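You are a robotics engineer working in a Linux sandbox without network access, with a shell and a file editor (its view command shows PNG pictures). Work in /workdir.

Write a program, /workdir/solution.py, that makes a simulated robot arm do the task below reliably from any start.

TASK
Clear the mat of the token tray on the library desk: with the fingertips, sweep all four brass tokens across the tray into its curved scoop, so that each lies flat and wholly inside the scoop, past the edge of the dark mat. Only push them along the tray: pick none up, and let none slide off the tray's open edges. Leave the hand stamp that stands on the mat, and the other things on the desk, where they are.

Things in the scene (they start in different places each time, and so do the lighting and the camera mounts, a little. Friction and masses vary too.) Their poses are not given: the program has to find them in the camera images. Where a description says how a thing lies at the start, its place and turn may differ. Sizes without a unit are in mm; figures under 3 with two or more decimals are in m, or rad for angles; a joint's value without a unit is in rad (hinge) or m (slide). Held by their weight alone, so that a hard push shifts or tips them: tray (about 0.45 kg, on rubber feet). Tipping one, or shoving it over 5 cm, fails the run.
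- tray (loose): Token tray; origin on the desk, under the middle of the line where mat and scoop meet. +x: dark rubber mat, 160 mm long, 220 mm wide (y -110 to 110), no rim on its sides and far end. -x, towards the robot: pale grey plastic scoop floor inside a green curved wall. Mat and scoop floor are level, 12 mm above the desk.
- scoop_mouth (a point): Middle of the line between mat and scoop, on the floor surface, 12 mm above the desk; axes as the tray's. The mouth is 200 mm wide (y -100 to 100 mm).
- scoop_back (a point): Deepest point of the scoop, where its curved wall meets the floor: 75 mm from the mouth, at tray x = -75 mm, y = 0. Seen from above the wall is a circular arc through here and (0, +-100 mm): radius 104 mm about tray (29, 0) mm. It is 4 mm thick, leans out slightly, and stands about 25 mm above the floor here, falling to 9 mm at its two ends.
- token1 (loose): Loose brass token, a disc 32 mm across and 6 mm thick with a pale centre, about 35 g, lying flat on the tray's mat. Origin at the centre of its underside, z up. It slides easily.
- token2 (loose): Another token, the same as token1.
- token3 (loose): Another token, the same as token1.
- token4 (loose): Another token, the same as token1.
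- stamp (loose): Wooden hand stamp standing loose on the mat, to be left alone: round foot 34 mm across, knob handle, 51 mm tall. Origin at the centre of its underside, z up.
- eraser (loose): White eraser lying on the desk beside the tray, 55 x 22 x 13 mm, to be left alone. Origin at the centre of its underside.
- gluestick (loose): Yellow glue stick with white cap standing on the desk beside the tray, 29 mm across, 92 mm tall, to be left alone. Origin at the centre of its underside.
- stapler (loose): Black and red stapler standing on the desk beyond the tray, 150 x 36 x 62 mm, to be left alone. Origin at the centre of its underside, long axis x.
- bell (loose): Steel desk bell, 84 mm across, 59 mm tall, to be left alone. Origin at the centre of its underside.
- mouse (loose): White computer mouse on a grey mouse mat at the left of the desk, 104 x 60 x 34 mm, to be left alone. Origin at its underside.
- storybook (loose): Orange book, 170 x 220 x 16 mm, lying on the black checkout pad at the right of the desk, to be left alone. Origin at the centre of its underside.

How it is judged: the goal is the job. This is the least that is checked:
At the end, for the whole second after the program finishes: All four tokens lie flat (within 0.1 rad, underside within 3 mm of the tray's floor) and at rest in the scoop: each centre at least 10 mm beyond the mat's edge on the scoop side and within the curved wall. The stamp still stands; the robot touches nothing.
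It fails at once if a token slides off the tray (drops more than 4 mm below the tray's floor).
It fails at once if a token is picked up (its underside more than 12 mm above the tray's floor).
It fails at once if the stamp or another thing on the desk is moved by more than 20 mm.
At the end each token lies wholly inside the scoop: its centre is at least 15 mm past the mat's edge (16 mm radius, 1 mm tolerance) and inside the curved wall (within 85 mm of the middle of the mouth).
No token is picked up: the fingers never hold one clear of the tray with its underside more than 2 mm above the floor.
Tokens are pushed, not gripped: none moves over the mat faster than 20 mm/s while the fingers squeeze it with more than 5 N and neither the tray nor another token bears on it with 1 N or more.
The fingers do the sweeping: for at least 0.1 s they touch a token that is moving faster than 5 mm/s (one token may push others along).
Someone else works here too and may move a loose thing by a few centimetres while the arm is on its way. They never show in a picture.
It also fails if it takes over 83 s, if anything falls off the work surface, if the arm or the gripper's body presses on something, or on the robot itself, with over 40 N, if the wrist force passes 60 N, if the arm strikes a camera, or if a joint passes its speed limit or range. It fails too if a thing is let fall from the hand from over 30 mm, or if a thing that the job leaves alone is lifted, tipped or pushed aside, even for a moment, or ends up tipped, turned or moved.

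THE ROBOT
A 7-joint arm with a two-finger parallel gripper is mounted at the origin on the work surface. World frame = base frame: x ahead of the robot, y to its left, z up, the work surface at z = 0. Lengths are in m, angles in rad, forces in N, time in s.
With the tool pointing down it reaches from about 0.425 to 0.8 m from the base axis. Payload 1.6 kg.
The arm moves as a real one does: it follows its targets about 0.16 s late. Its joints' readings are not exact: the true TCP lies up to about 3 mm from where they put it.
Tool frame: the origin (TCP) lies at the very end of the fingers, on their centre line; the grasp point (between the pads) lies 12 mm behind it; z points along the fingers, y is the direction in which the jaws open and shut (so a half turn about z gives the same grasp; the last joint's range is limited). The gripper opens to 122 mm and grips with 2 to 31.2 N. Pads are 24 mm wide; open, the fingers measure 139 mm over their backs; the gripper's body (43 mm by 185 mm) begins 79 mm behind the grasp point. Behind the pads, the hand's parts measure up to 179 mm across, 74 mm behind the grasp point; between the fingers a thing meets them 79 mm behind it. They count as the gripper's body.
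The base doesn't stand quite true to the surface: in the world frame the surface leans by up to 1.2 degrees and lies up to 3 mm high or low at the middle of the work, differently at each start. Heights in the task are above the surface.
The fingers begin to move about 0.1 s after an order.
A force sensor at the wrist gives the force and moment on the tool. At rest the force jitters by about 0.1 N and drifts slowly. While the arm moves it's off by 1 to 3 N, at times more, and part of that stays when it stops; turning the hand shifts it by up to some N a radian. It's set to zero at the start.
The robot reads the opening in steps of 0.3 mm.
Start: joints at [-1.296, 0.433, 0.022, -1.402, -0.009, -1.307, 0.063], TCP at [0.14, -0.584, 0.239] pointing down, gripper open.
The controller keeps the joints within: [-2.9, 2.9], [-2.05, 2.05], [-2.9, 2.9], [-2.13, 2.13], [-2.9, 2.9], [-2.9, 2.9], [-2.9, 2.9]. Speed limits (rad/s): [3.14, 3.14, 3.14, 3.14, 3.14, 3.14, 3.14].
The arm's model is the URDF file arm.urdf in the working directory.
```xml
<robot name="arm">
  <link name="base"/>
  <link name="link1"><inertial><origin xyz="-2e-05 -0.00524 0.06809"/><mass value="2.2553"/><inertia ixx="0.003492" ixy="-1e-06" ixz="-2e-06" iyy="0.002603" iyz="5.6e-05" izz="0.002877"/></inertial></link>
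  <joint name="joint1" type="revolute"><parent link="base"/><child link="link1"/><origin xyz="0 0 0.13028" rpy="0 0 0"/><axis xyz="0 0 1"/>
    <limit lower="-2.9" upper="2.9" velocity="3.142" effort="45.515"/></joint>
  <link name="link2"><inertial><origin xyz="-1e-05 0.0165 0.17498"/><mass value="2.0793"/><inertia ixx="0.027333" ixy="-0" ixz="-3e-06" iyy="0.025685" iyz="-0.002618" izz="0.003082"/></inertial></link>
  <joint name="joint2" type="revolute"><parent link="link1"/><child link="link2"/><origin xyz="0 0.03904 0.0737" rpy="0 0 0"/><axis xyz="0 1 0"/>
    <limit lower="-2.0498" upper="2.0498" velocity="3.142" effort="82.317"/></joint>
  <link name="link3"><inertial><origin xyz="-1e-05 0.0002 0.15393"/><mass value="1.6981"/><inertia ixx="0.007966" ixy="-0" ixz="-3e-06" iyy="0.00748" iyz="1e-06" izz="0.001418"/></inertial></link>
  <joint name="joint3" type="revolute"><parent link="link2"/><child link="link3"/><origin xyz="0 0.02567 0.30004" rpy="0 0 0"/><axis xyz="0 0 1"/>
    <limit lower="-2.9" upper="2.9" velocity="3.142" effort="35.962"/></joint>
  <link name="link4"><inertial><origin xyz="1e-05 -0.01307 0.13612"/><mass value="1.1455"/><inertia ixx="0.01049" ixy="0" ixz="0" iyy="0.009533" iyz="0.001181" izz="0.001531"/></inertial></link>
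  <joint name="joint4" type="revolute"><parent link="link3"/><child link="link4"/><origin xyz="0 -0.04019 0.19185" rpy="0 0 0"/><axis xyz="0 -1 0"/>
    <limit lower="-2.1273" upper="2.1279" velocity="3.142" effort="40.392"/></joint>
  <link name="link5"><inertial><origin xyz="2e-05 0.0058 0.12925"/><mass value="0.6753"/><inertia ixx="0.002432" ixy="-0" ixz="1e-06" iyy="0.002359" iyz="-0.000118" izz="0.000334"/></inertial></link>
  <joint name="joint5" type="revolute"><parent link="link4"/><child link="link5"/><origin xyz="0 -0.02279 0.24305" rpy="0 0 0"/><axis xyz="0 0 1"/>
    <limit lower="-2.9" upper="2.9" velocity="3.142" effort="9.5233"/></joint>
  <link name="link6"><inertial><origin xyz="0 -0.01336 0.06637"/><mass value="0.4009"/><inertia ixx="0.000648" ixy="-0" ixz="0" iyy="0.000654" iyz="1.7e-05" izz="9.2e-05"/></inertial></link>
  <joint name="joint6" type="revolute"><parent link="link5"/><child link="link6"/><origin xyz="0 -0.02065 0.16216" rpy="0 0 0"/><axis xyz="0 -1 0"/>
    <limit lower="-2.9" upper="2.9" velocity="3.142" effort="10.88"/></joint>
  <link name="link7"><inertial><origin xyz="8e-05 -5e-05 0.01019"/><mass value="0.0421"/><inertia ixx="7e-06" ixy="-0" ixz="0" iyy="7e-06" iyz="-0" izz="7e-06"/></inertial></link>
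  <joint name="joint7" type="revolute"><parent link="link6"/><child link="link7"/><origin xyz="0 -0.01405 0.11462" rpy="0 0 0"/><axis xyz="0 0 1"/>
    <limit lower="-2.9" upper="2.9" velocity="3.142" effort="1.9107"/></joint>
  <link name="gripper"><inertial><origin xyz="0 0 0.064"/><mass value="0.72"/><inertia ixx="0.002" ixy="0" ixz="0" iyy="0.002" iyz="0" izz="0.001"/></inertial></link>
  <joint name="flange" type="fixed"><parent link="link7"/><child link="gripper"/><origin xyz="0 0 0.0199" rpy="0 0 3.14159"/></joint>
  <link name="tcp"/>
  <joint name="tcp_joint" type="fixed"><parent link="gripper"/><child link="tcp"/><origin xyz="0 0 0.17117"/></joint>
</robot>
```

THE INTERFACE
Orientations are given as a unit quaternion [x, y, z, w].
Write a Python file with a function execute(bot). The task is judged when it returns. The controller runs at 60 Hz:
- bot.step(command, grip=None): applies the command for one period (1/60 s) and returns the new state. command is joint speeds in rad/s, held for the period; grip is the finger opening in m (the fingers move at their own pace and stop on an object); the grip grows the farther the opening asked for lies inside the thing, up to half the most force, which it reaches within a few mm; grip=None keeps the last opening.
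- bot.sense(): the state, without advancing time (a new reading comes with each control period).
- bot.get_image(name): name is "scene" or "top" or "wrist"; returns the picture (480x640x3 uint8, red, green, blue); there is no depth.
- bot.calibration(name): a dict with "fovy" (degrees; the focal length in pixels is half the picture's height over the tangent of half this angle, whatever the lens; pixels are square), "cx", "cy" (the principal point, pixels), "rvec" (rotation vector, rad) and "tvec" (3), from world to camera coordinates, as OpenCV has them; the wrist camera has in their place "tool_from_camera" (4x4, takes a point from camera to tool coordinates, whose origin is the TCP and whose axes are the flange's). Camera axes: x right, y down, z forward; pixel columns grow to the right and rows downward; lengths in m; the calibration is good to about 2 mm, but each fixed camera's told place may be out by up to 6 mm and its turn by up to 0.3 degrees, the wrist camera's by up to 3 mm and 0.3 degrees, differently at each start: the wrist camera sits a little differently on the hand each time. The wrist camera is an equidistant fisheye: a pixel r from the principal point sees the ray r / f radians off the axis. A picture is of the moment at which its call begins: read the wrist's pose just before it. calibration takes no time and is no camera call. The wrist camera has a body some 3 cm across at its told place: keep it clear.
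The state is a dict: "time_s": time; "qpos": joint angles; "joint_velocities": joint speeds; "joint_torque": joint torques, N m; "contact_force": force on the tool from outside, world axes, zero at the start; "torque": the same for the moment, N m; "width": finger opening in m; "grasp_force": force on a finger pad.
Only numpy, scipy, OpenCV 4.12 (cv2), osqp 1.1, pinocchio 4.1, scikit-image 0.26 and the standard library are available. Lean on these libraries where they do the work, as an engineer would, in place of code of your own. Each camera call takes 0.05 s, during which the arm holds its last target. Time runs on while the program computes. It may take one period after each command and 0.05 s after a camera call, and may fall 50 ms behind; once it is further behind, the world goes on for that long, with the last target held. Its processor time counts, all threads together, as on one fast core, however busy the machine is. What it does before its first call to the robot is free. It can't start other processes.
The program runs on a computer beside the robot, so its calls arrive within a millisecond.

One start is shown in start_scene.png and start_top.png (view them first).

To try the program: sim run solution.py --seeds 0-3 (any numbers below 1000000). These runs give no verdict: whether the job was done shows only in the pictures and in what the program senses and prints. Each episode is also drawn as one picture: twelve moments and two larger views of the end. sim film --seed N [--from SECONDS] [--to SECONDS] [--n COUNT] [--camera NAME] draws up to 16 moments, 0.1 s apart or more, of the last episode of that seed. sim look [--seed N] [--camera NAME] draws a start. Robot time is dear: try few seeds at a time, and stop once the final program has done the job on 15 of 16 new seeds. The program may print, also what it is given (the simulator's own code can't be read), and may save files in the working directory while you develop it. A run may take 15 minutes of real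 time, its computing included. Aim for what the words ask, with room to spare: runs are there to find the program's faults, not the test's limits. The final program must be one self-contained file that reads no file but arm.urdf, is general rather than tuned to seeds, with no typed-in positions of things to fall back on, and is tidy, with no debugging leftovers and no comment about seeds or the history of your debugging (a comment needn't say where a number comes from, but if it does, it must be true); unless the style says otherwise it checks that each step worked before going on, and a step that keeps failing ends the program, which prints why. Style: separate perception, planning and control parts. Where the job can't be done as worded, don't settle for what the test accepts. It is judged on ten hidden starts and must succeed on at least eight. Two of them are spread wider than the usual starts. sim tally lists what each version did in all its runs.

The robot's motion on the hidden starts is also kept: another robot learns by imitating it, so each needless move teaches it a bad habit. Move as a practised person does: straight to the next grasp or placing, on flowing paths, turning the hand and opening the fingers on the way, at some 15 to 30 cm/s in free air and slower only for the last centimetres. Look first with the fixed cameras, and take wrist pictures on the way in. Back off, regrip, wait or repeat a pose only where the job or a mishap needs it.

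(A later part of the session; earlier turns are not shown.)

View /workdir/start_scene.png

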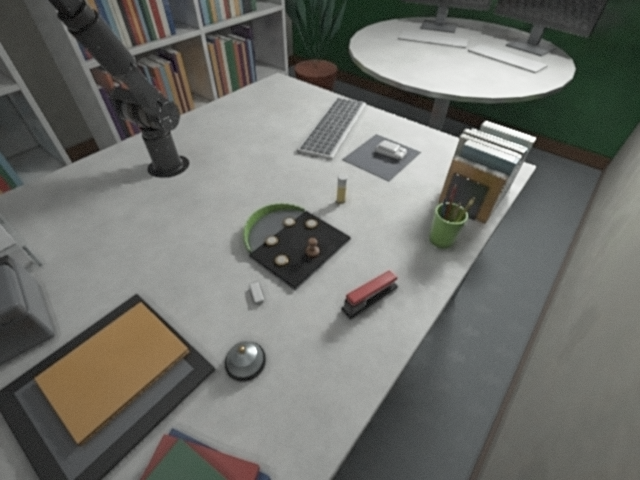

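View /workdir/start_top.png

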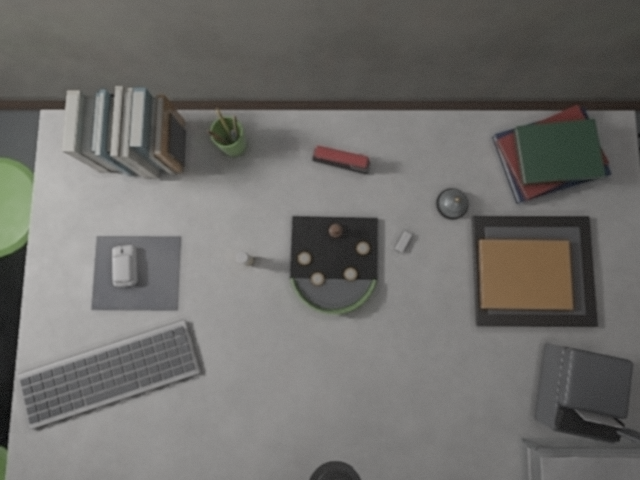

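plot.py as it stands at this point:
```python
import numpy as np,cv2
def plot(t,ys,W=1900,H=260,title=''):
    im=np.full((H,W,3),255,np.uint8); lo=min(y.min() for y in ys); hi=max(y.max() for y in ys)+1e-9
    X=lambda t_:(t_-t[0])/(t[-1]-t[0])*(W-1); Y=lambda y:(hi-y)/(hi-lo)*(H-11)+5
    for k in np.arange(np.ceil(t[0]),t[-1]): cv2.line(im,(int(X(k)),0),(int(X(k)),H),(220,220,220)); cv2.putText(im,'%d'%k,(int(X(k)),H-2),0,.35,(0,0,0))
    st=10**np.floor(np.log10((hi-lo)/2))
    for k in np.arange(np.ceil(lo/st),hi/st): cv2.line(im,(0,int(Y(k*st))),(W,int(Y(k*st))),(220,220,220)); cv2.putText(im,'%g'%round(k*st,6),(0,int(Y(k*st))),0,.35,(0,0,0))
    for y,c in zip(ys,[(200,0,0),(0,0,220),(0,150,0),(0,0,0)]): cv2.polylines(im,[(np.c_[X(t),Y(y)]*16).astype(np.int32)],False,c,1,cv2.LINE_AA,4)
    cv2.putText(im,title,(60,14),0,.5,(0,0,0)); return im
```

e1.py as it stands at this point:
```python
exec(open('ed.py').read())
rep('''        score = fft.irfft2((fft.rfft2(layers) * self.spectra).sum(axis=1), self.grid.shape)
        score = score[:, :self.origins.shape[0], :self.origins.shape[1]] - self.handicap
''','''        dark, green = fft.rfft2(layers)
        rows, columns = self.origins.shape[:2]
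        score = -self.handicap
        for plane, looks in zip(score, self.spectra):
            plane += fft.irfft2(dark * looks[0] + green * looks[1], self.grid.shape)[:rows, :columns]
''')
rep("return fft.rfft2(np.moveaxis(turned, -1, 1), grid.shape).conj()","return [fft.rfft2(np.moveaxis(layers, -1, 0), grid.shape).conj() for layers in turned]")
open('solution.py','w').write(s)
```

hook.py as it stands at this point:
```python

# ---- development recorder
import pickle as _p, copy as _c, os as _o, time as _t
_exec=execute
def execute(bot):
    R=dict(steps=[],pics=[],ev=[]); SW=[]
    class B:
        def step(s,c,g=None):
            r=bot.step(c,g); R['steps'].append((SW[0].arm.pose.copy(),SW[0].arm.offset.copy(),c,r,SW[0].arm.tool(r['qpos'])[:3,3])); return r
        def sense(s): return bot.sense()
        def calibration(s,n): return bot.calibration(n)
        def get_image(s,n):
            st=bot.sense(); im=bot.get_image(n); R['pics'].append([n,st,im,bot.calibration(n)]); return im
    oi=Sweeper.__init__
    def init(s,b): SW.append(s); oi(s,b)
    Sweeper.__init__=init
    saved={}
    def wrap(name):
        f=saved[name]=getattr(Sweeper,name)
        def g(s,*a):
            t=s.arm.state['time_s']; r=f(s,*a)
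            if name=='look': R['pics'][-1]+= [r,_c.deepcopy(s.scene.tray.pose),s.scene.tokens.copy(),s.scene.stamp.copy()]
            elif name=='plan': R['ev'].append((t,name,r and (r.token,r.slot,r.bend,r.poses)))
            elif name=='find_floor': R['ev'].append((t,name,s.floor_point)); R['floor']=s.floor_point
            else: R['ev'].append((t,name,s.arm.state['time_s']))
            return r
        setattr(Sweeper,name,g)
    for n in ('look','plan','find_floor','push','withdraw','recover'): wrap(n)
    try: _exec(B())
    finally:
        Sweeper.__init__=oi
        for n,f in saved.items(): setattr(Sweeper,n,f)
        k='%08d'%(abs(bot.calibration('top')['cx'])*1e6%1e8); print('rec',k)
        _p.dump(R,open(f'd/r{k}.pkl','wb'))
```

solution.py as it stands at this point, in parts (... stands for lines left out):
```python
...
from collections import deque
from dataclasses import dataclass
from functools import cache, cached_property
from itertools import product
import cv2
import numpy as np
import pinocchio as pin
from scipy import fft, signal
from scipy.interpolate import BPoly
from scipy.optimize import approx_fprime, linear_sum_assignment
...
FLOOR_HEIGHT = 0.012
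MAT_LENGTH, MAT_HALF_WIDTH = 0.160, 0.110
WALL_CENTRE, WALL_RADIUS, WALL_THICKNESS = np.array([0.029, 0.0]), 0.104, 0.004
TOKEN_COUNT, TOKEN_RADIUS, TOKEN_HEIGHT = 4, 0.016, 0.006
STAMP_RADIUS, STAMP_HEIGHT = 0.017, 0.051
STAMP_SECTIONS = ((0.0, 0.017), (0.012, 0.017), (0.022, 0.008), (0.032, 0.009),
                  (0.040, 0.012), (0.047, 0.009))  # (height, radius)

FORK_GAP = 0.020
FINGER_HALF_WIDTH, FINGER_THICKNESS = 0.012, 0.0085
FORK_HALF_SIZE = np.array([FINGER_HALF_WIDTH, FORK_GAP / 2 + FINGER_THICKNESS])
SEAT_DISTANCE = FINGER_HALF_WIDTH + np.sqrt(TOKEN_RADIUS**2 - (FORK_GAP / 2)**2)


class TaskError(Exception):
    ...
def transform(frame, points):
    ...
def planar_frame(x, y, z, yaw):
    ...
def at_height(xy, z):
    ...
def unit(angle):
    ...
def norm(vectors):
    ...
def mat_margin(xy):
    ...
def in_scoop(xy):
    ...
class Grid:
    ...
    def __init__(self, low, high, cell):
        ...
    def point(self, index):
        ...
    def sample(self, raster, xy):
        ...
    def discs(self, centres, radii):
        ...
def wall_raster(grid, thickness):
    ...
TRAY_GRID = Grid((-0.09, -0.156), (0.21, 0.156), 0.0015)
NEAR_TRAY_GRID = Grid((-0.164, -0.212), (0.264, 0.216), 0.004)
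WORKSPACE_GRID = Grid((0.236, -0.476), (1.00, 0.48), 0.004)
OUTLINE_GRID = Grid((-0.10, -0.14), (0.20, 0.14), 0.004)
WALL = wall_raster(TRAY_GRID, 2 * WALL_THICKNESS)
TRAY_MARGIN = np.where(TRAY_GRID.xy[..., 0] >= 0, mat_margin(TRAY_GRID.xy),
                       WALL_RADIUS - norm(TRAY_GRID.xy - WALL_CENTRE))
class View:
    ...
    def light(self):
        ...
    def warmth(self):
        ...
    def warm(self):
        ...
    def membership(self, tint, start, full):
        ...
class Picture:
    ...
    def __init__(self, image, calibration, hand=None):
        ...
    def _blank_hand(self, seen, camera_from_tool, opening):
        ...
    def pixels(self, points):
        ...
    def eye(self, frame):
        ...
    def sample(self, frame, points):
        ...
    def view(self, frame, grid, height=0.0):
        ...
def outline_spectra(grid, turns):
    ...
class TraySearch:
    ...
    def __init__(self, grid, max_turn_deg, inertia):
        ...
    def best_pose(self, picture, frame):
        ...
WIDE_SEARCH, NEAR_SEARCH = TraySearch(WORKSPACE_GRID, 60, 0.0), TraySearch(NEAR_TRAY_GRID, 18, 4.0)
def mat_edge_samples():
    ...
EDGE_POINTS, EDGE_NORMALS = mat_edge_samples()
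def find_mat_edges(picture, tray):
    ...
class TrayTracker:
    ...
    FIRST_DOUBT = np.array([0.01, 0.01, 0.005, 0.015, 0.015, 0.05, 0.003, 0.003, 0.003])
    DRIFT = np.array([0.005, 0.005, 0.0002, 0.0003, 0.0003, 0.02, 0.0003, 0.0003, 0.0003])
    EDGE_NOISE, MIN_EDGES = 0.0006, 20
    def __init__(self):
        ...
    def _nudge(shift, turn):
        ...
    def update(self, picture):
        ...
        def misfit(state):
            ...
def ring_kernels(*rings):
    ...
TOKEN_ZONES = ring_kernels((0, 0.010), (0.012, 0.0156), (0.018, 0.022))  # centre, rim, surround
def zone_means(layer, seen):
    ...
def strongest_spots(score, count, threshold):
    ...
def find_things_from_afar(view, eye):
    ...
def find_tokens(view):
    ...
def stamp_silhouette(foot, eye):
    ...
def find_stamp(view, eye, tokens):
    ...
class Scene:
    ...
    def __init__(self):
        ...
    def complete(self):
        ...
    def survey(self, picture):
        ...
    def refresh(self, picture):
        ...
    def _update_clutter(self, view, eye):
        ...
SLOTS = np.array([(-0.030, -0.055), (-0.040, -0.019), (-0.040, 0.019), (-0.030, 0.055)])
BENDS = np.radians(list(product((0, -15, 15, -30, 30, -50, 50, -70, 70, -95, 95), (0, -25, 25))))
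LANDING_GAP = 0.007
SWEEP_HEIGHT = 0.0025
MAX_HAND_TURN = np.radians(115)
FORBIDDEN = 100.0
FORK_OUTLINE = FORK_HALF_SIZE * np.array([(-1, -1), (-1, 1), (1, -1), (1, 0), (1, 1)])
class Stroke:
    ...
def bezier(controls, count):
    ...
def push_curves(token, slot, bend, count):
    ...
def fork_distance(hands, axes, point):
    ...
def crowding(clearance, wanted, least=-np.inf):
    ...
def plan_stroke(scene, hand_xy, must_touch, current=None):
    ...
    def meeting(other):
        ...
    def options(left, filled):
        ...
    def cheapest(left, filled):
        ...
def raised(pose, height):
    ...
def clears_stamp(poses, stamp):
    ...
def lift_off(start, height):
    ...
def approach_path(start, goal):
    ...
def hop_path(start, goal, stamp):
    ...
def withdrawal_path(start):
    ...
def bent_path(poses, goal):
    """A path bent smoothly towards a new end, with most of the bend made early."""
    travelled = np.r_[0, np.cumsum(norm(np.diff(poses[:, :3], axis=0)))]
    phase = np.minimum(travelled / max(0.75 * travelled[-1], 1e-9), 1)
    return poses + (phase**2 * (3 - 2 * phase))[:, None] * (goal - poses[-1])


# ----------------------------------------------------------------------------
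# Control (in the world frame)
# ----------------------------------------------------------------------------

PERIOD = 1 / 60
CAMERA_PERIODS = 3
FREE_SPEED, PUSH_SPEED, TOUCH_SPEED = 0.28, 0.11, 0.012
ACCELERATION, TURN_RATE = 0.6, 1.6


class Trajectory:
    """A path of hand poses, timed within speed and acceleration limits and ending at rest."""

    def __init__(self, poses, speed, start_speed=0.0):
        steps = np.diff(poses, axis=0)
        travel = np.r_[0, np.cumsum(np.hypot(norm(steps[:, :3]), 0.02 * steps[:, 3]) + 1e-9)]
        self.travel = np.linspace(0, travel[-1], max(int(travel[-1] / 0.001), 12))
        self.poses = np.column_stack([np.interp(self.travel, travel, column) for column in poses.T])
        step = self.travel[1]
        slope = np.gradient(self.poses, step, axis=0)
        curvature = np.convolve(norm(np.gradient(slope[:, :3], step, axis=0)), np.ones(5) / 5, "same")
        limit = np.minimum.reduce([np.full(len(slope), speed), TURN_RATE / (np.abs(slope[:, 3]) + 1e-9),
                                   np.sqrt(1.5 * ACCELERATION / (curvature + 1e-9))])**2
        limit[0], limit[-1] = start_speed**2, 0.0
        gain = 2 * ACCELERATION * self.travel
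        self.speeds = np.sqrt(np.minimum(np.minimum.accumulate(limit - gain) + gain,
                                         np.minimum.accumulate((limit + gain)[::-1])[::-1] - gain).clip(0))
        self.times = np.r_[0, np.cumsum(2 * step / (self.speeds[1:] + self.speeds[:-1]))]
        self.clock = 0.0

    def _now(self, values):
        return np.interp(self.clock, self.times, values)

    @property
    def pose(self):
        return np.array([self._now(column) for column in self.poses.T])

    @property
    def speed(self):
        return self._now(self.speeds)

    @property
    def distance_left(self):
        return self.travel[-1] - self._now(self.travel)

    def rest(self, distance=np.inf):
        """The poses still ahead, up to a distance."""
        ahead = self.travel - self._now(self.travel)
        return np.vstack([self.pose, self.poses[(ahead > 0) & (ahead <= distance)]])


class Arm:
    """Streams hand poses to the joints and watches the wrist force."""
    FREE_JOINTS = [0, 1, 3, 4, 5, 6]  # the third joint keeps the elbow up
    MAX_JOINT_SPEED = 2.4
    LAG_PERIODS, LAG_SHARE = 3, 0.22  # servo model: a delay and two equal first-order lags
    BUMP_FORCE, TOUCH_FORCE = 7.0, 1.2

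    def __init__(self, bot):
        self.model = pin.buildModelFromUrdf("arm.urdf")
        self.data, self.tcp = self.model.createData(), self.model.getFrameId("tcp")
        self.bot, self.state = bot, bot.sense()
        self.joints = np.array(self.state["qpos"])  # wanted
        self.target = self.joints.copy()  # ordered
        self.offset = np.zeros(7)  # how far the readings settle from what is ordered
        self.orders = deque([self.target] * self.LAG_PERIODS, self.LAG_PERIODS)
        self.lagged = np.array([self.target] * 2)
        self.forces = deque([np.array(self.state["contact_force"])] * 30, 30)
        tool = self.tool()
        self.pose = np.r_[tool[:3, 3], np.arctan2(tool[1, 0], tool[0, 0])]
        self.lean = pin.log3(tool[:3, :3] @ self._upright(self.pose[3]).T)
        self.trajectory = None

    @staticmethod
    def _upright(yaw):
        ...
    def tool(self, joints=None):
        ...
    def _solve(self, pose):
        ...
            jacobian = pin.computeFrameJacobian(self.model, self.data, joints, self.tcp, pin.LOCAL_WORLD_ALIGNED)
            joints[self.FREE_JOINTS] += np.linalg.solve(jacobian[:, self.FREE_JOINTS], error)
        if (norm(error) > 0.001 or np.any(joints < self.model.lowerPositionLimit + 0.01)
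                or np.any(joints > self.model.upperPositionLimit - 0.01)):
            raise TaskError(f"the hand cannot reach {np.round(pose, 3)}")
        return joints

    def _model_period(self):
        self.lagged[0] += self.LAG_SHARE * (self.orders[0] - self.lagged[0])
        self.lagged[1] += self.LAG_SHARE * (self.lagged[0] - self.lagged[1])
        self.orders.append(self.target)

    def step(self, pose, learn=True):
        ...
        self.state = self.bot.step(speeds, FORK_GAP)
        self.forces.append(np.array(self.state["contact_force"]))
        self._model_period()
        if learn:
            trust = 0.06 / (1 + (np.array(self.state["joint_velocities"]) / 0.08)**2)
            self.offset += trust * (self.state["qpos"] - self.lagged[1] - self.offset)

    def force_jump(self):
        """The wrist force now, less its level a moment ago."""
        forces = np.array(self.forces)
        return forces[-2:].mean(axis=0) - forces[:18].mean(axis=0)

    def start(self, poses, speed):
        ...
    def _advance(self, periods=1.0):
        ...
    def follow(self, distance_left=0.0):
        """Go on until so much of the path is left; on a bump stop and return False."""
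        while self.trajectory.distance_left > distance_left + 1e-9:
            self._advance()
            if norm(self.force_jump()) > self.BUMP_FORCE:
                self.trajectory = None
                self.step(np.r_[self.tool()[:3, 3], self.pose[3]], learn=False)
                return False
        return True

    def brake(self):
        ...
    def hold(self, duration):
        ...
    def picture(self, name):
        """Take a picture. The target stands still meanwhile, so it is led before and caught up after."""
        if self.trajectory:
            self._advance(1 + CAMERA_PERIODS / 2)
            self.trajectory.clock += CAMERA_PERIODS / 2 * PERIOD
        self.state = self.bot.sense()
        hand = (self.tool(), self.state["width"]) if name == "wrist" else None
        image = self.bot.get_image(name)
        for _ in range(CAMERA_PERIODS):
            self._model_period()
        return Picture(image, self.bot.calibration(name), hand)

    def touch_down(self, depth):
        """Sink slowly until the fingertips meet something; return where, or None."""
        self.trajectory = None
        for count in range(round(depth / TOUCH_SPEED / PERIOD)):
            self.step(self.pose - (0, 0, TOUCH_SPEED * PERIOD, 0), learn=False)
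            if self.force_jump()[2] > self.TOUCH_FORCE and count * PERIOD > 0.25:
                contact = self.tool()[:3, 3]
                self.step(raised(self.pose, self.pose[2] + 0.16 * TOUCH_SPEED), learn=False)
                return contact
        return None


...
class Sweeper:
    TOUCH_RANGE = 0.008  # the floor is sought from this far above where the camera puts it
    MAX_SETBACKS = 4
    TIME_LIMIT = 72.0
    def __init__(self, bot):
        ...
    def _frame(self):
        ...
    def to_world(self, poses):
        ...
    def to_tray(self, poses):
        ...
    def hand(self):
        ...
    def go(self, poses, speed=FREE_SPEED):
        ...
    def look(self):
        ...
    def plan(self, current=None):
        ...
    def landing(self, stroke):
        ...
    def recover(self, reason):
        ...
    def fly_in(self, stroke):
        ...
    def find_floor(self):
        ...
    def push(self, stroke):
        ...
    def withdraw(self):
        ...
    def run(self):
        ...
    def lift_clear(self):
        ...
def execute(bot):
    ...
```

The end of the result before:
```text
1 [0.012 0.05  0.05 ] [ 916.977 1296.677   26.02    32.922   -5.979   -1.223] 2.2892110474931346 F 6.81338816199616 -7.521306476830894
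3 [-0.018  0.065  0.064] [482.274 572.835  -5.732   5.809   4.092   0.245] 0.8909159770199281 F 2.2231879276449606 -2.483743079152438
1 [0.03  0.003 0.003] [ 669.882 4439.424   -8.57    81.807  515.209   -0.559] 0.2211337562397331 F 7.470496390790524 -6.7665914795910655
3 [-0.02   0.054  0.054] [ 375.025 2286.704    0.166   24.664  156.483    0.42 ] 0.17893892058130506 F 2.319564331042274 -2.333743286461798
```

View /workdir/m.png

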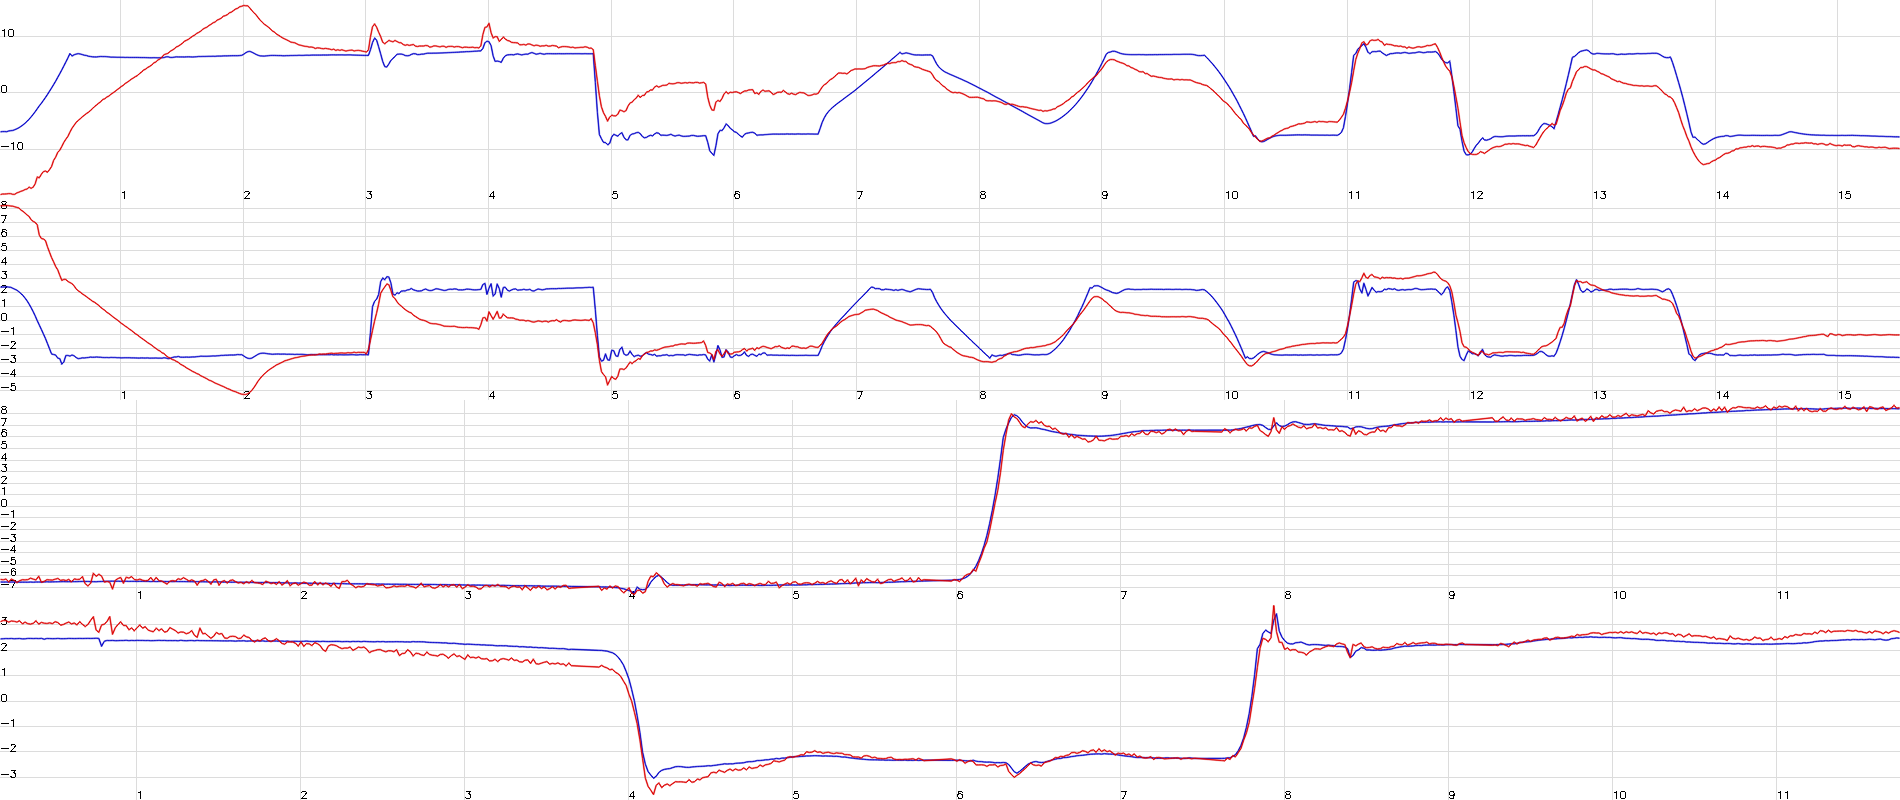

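```bash
cd /workdir; cat > an5.py <<'E'
import pickle,glob,numpy as np,cv2,ex1,pinocchio as pin
from plot import plot
from scipy.optimize import least_squares
np.set_printoptions(precision=3,suppress=True,linewidth=220)
log=pickle.load(open('d/ex2_898.pkl','rb'))
t=np.array([s['time_s'] for q,s in log]);Q=np.array([q for q,s in log]);M=np.array([s['qpos'] for q,s in log])
print(np.unique(np.diff(t).round(3)), np.diag(pin.crba(ex1.m,ex1.d,Q[-1])))
def sim(p,U,F,s0,q0):
    T1,T2,T3,kp,ki,kd,J=p; n=8;h=1/60/n; a=b=c=q=q0; v=0; I=s0*F; out=[]; up=q0
    for u in U:
        for k in range(n):
            a+=(up+(u-up)*(k+1)/n-a)*h/(T1+h/2); b+=(a-b)*h/(T2+h/2); dc=(b-c)/(T3+h/2); c+=dc*h
            I+=ki*(c-q)*h; f=v*J/h+kp*(c-q)+I+kd*dc
            v=(f-F if f>F else f+F if f<-F else 0)/(J/h+kd); q+=v*h
        up=u; out.append(q)
    return np.array(out)
o=[]
for j,F,s0,x in ((1,7.15,1,[.087,.043,.02,1160,4480,86,2.5]),(3,2.35,-1,[.087,.043,.02,530,2290,26,.7])):
    U=Q[170:,j].tolist();y=M[170:,j]-M[170,j]+U[0]
    print((sim(x,U,F,s0,U[0])-y).std())
    r=least_squares(lambda z:sim((np.exp(z)*x).tolist(),U,F,s0,U[0])-y,np.zeros(7),diff_step=1e-3,bounds=(-2,2),max_nfev=30);p=np.exp(r.x)*x;print(p,r.fun.std())
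    o+=[plot(t[170:],[1e3*(y-U[0]),1e3*(y+r.fun-U[0])]),plot(t[170:],[1e3*r.fun],H=130)]
cv2.imwrite('m.png',np.vstack(o))
E
python3 an5.py
```

```text
[0.017] [0.936 1.492 0.412 0.41  0.03  0.033 0.001]
0.0007255130626068553
[   0.084    0.037    0.037 1109.259 4803.416  105.602    1.014] 0.0002390798220167814
0.0008510469867484887
[   0.089    0.054    0.016  569.028 2310.031   30.461    0.142] 0.0001736198031005566
```

```bash
cd /workdir; cat > e1.py <<'E'
exec(open('ed.py').read())
rep("FORK_GAP = 0.020","FORK_GAP = 0.022")
rep("class Arm:",'''class Servo:
    """Turns wanted joint angles into orders that the joints follow evenly, all equally late.

    The drives are PID loops behind a lag. Friction would stall a joint each time it
    reverses, until its integrator had wound over, and the fingertips would dip by more
    than their clearance; a short extra order winds it over at once. Feedback takes up
    what remains, and the play in the joints that gravity does not load.
    """
    LAGS = np.array([0.087, 0.040, 0.030])
    FRICTION = np.array([1.6, 7.2, 0.0, 2.35, 0.0, 0.0, 0.0])  # N m
    WIND_UP = FRICTION / np.array([2300, 4600, 1, 2300, 1, 1, 1])  # rad s: friction over integral gain
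    WIND_UP_TIME, REVERSAL_TRAVEL, REVERSAL_TIME = 0.17, 0.0003, 0.05
    STIFFENING = np.array([0.0, 1.0, 0.0, 1.0, 0.0, 0.0, 0.0])
    LEARNING_RATE = np.array([3.0, 0.0, 3.0, 0.0, 3.0, 2.0, 3.0])
    MAX_SPEED = 2.4

    def __init__(self, joints, torque_over_gravity):
        self.target = joints.copy()
        self.stages = np.array([joints] * (len(self.LAGS) + 1))  # the wanted angles, ever more lagged
        self.sliding = np.clip(torque_over_gravity / np.maximum(self.FRICTION, 1e-6), -1, 1)
        self.wound = self.sliding.copy()
        self.play = np.zeros(len(joints))
        self.error = np.zeros(len(joints))

    def order(self, joints):
        """The joint speeds to order for the next period."""
        lagged = self.stages[1].copy()
        self.stages[0] = joints
        self.pass_period()
        most = 2 * PERIOD / self.REVERSAL_TIME
        self.sliding = (self.sliding + ((self.stages[1] - lagged) / self.REVERSAL_TRAVEL).clip(-most, most)).clip(-1, 1)
        winding = (self.sliding - self.wound) / self.WIND_UP_TIME
        self.wound += winding * PERIOD
        speeds = (joints + self.WIND_UP * winding + self.play + self.STIFFENING * self.error - self.target) / PERIOD
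        speeds /= max(1.0, np.abs(speeds).max() / self.MAX_SPEED)
        self.target += speeds * PERIOD
        return speeds

    def pass_period(self):
        for stage, lag in enumerate(self.LAGS, 1):
            self.stages[stage] += (self.stages[stage - 1] - self.stages[stage]) * PERIOD / (lag + PERIOD)

    def observe(self, joints, speeds):
        error = self.stages[-1] - joints
        self.error += 0.5 * (error.clip(-0.006, 0.006) - self.error)
        self.play += self.LEARNING_RATE * PERIOD * error / (1 + (speeds / 0.15)**2)


class Arm:''')
between("    MAX_JOINT_SPEED = 2.4","    BUMP_FORCE","")
between("        self.joints = np.array(self.state","        self.forces = deque",'''        self.joints = np.array(self.state["qpos"])
        gravity = pin.computeGeneralizedGravity(self.model, self.data, self.joints)
        self.servo = Servo(self.joints, self.state["joint_torque"] - gravity)
''')
between("    def _model_period","    def force_jump",'''    def step(self, pose):
        """Order a hand pose for one period."""
        self.lean *= 0.95
        self.pose, self.joints = pose, self._solve(pose)
        self.state = self.bot.step(self.servo.order(self.joints), FORK_GAP)
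        self.servo.observe(np.array(self.state["qpos"]), np.array(self.state["joint_velocities"]))
        self.forces.append(np.array(self.state["contact_force"]))

''')
s=s.replace(", learn=False)",")")
rep('''        for _ in range(CAMERA_PERIODS):
            self._model_period()
        return Picture(image, self.bot.calibration(name), hand)
''','''        return Picture(image, self.bot.calibration(name), hand)
''')
rep('''        self.state = self.bot.step(self.servo.order''','''        now = self.bot.sense()["time_s"]
        for _ in range(round((now - self.state["time_s"]) / PERIOD)):
            self.servo.pass_period()
        self.state = self.bot.step(self.servo.order''')
rep('''        self.state = self.bot.sense()
        hand =''','''        hand =''')
rep('''            self._advance(1 + CAMERA_PERIODS / 2)
            self.trajectory.clock += CAMERA_PERIODS / 2 * PERIOD
''','''            self._advance(1 + CAMERA_PERIODS / 2)
            self.trajectory.clock += CAMERA_PERIODS / 2 * PERIOD
        else:
            self.step(self.pose)
''')
open('solution.py','w').write(s)
E
python3 e1.py; cat > fake.py <<'E'
import numpy as np,cv2,ex1,pinocchio as pin,solution as S
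from plot import plot
class Fake:
    def __init__(s,q,fs=1):
        s.u=q.copy();s.a=q.copy();s.b=q.copy();s.c=q.copy();s.q=q.copy();s.v=0*q;s.t=0
        s.F=np.array([0,7.15,0,2.35,0,0,0])*fs;s.I=s.F.copy();s.log=[];s.tau=s.I
        s.kp=np.array([500,1110,500,569,500,500,500.]);s.ki=s.kp*4.2;s.kd=s.kp*np.array([.06,.095,.06,.054,.06,.06,.06]);s.J=np.array([.1,1.2,.1,.2,.1,.1,.1])
    def sense(s): return dict(time_s=s.t,qpos=s.q.copy(),joint_velocities=s.v.copy(),contact_force=np.zeros(3),width=.02,joint_torque=s.tau+pin.computeGeneralizedGravity(ex1.m,ex1.d,s.q))
    def step(s,c,g=None):
        h=1/480
        for k in range(8):
            s.u+=c*h;s.a+=(s.u-s.a)*h/(.086+h);s.b+=(s.a-s.b)*h/(.042+h);dc=(s.b-s.c)/(.03+h);s.c+=dc*h
            s.I+=s.ki*(s.c-s.q)*h;f=s.v*s.J/h+s.kp*(s.c-s.q)+s.I+s.kd*dc
            s.v=(f-f.clip(-s.F,s.F))/(s.J/h+s.kd);s.q+=s.v*h
        s.t+=1/60;s.log.append(np.r_[s.t,ex1.fk(s.q)[:3,3],c[1]]);return s.sense()
def trial(fs):
    b=Fake(np.array([0,.47,0,-1.75,0,-.92,0.]),fs);a=S.Arm(b);zs=[]
    for L,y in (((.6,.03),0),((.71,.05),.02),((.62,-.06),-.05)):
        g=np.array([*L,.0025,0]);a.start(S.hop_path(a.pose,g,np.array([9,9])),S.FREE_SPEED);a.follow()
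        a.start(np.linspace(g,[.54,y,.0025,0],30),S.PUSH_SPEED);n=len(b.log);a.follow()
        l=np.array(b.log[n:]);m=np.hypot(*(l[:,1:3]-L).T)>.004;m[:6]=0;zs.append(((l[:,3].min()*1e3).round(1).item(),(l[m,3].max()*1e3).round(1).item()))
    return zs,np.array(b.log)
if __name__=='__main__':
  W=S.Servo.WIND_UP.copy();K=S.Servo.STIFFENING.copy();o=[]
  for w,k in ((0,0),(1,0),(1,1),(1,2)):
    S.Servo.WIND_UP=W*w;S.Servo.STIFFENING=K*k
    for fs in (.8,1.2,1): z,l=trial(fs);print(w,k,fs,z)
    o.append(plot(l[:,0],[1e3*l[:,3].clip(-1,.012),(l[:,1]-.54)*60,l[:,4]*5]))
  cv2.imwrite('m.png',np.vstack(o))
E
python3 fake.py
```

View /workdir/m.png

```text
0 0 0.8 [(-0.6, 2.5), (-1.1, 2.6), (-0.8, 2.7)]
0 0 1.2 [(-2.2, 2.2), (-3.0, 2.6), (-2.4, 2.6)]
0 0 1 [(-1.4, 2.3), (-2.0, 2.6), (-1.6, 2.6)]
1 0 0.8 [(2.8, 3.5), (2.5, 3.4), (2.7, 3.2)]
1 0 1.2 [(1.7, 2.9), (1.5, 2.9), (1.4, 2.9)]
1 0 1 [(2.6, 2.9), (2.4, 2.9), (2.2, 2.9)]
1 1 0.8 [(2.6, 3.7), (2.5, 3.6), (2.6, 3.5)]
1 1 1.2 [(1.9, 3.4), (1.7, 2.7), (1.8, 2.7)]
1 1 1 [(2.6, 3.3), (2.5, 3.2), (2.6, 2.9)]
1 2 0.8 [(2.3, 3.7), (2.5, 3.7), (2.4, 3.3)]
1 2 1.2 [(1.9, 3.6), (1.7, 3.0), (1.5, 3.0)]
1 2 1 [(2.5, 3.5), (2.5, 3.1), (2.4, 3.0)]
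```

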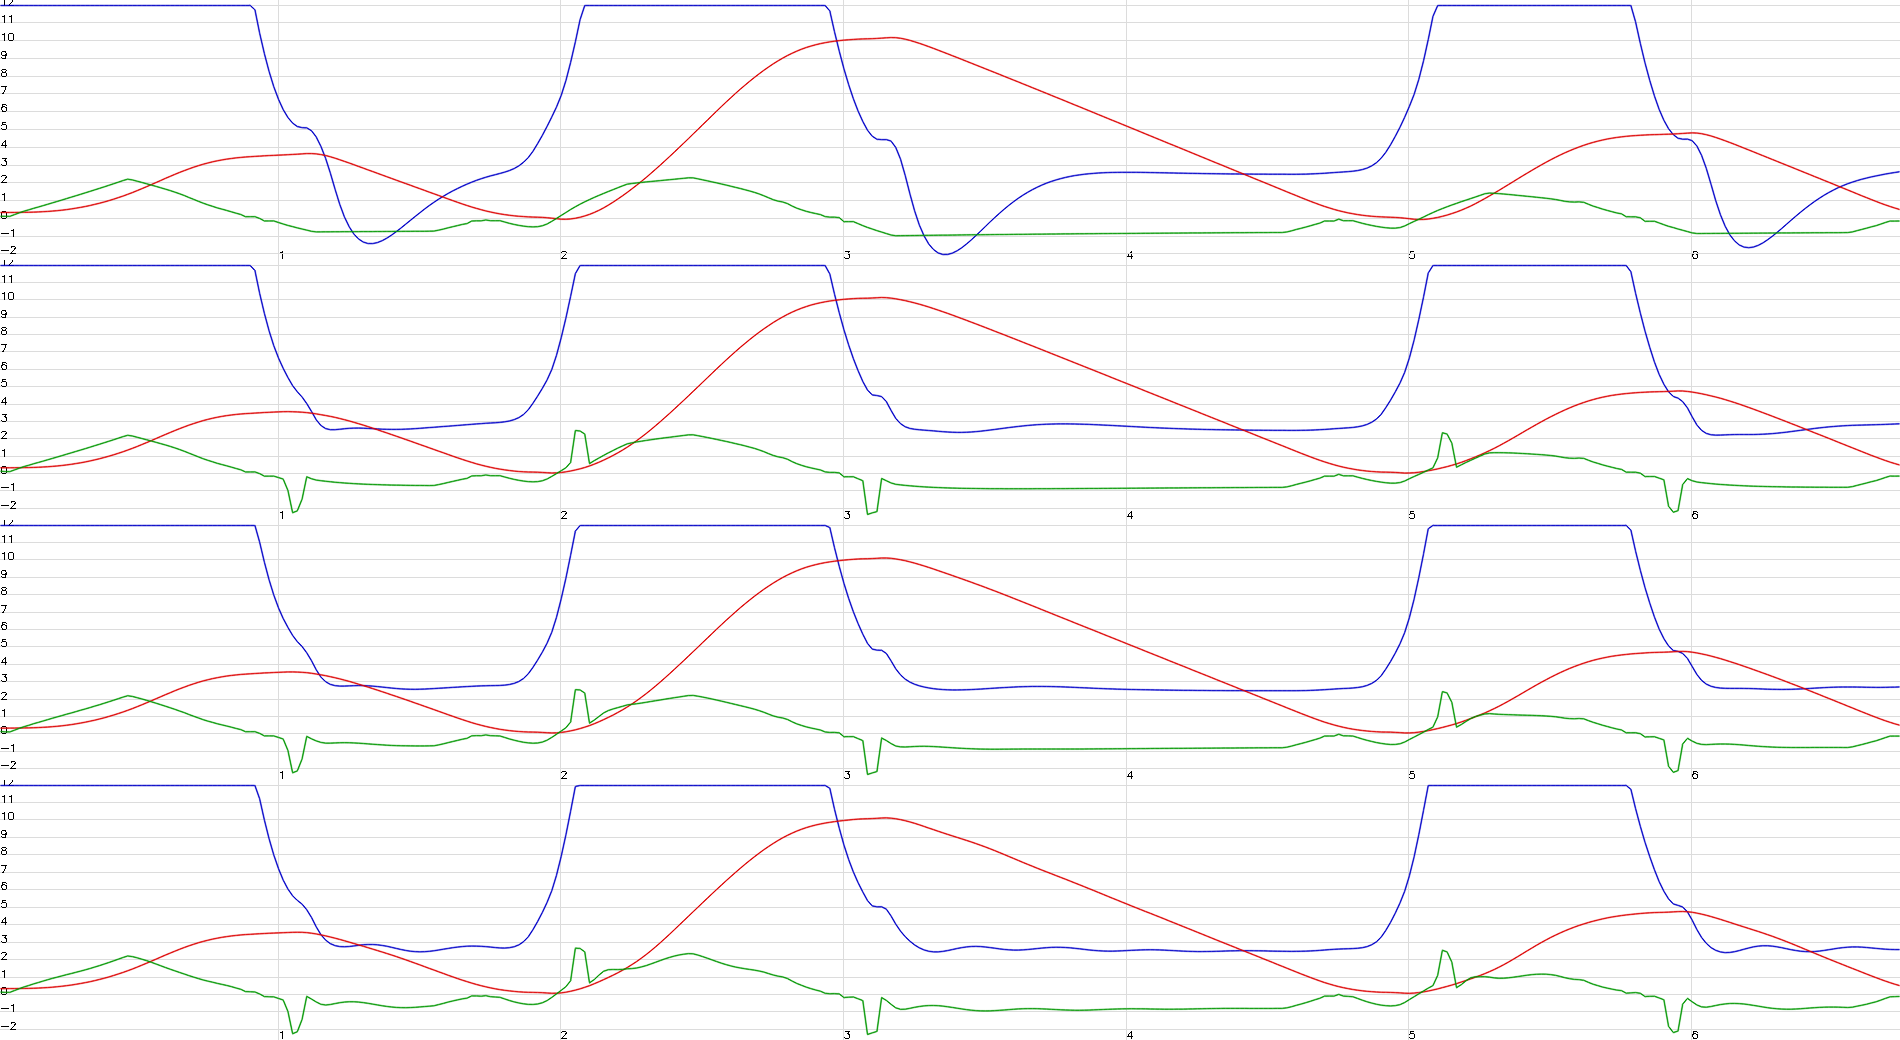

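```bash
cd /workdir; cat > e1.py <<'E'
exec(open('ed.py').read())
rep('''            if norm(self.force_jump()) > self.BUMP_FORCE:
                self.trajectory = None
''','''            if norm(self.force_jump()) > self.BUMP_FORCE and self.state["time_s"] > self.guard_from:
                # Coming free again makes the force jump too, which is no new bump.
                self.trajectory, self.guard_from = None, self.state["time_s"] + 0.9
''')
rep("        self.trajectory = None\n\n    @static","        self.trajectory = None\n        self.guard_from = 0.0\n\n    @static")
open('solution.py','w').write(s)
E
python3 e1.py; sed -i "s/SW\[0\].arm.offset.copy()/SW[0].arm.tool(SW[0].arm.servo.stages[-1])[:3,3]/; s/k='%08d'%(abs(bot.calibration('top')\['cx'\])\*1e6%1e8)/k='%05d'%(abs(bot.calibration('top')['tvec'][1])*1e8%1e5)/" hook.py
cat >> rp.py <<'E'
if '-p' in sys.argv:
    from plot import plot
    E=P-np.array([x[1] for x in R['steps']])
    cv2.imwrite('m2.png',np.vstack([plot(t,[(H[:,2]-fl).clip(-1,.012)*1e3],title='z'),plot(t,list(E.T*1e3),title='err'),plot(t,list(F.T),title='F'),plot(t[1:],[S.norm(np.diff(P,axis=0))/np.diff(t)*100],title='speed'),plot(t,list(np.array([x[2] for x in R['steps']])[:,[0,1,3,6]].T),title='cmd')]))
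E
cat > go.sh <<'E'
cat solution.py hook.py > dev.py; sim run dev.py --seeds $1 | tee d/last.txt | grep -v drawn; shift; python3 rp.py $(grep ' rec ' d/last.txt | awk '{print $2}') "$@"
E
bash go.sh 2 -v -p
```

View /workdir/m.png

View /workdir/m2.png

```text
seed 2: ran (15.27 s, 0.12 s of it while the program computed)
  peaks (forces smoothed over 0.04 s; joint_speed as a share of its limit): {'wrist_N': 5.07, 'joint_speed': 0.5}
  printed:
    Stopped: no token that is left can be reached and pushed without touching something else.
    rec 59561
1 run
== 59561
 0.02 top True True hand [-211.  -647.3  226. ] tray [554.9 -38.5  12. ] [0.0, 0.0, -18.9] tok [ 53.5   9.5 113.    0.8 108.3  72.3  10.9 -55.7] st [114.4 -71.4] mv None
 2.19 wrist True True hand [ -24.8 -216.5  196.4] tray [551.7 -37.9   9.5] [0.5, -0.2, -19.17] tok [ 53.7   9.7 113.6   0.5 108.5  73.3   9.9 -56.5] st [116.8 -72.1] mv [1.3 2.5 4.1]
 2.59 wrist True True hand [  10.9 -134.3  171.3] tray [551.  -37.7   9.7] [0.61, -0.17, -19.1] tok [ 53.5   9.5 113.2   0.2 108.3  72.3   9.8 -56.1] st [115.3 -73.5] mv [1.  2.  0.8]
 2.91 wrist True True hand [ 36.8 -66.3 117.3] tray [549.9 -38.3   9.5] [0.66, -0.1, -19.12] tok [ 53.4   9.4 113.    0.1 108.2  71.8   9.5 -56. ] st [113.9 -73.6] mv [0.5 1.5 1.2]
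 4.79 wrist True True hand [  1.2 -47.    3.6] tray [548.1 -38.7  10.4] [0.76, -0.0, -19.23] tok [ 53.4   9.6 113.3   0.2 108.6  72.  -23.2 -46.3] st [115.3 -75. ] mv [11.1  2.   2.1]
 5.34 wrist True True hand [ 13.2 -50.5  25.6] tray [548.8 -38.7  10.5] [0.77, 0.02, -19.02] tok [ 53.4   9.6 113.3   0.2 108.5  72.  -30.  -49.5] st [115.2 -75. ] mv [7.5 0.1 0.7]
 7.36 wrist True True hand [-17.2   0.1   2.1] tray [548.2 -40.   10.5] [0.79, 0.03, -19.02] tok [-37.1 -12.9 113.2  -0.  108.5  72.  132.6 -99. ] st [115.2 -75. ] mv [169.9   0.    1.4]
 7.97 wrist True True hand [11.2 14.2 27.5] tray [549.2 -39.5  10.4] [0.71, 0.02, -19.44] tok [-37.1 -12.9 113.4  -0.  108.5  71.7 132.6 -99. ] st [115.2 -76.5] mv [0.3 1.5 1.1]
10.21 wrist True True hand [ 3.1 58.7  2.9] tray [547.  -38.3  10.2] [0.73, -0.02, -19.19] tok [-37.1 -12.9 113.3  -0.2 -20.6  56.  124.3 -94.9] st [115.2 -76.5] mv [9.4 0.  2.5]
10.79 wrist True True hand [26.  49.1 27.1] tray [548.  -38.6  10.2] [0.73, -0.03, -19.19] tok [-37.1 -12.9 113.4  -0.1 -20.6  56.  124.3 -94.9] st [115.2 -76.6] mv [0.2 0.1 1. ]
13.11 wrist True True hand [ -0.  -44.1   3.8] tray [546.9 -39.5  10.3] [0.74, -0.0, -19.5] tok [-41.6  -8.5 -22.2 -53.  -27.9  52.  124.3 -94.9] st [116.6 -74.9] mv [8.3 2.2 1.4]
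stalls [(0.02, 0.14), (2.19, 0.12)] t0 0.02 floor 0.8 final [-41.6  -8.5 -22.2 -53.  -27.9  52.  124.3 -94.9]
plans [(3, 0, 0), (3, 0, 0), (3, 0, 0), (3, 0, 0), (0, 1, 14), (0, 1, 14), (2, 3, 0), (2, 3, 0), (1, 0, 0), (1, 0, 0)]
  push 4.12-4.79 z 1.8..2.7 Fptp [1.2 2.3 1.1] grasp 0.04617032362148166
  push 5.96-7.36 z 1.0..3.1 Fptp [5.5 2.9 4.2] grasp 2.0134671007690486
  push 8.68-10.21 z 0.9..1.9 Fptp [2.  1.7 2.1] grasp 0.5554951261729002
  push 11.44-13.11 z 1.5..3.4 Fptp [4.2 1.6 2.9] grasp 1.4309433460584842
```

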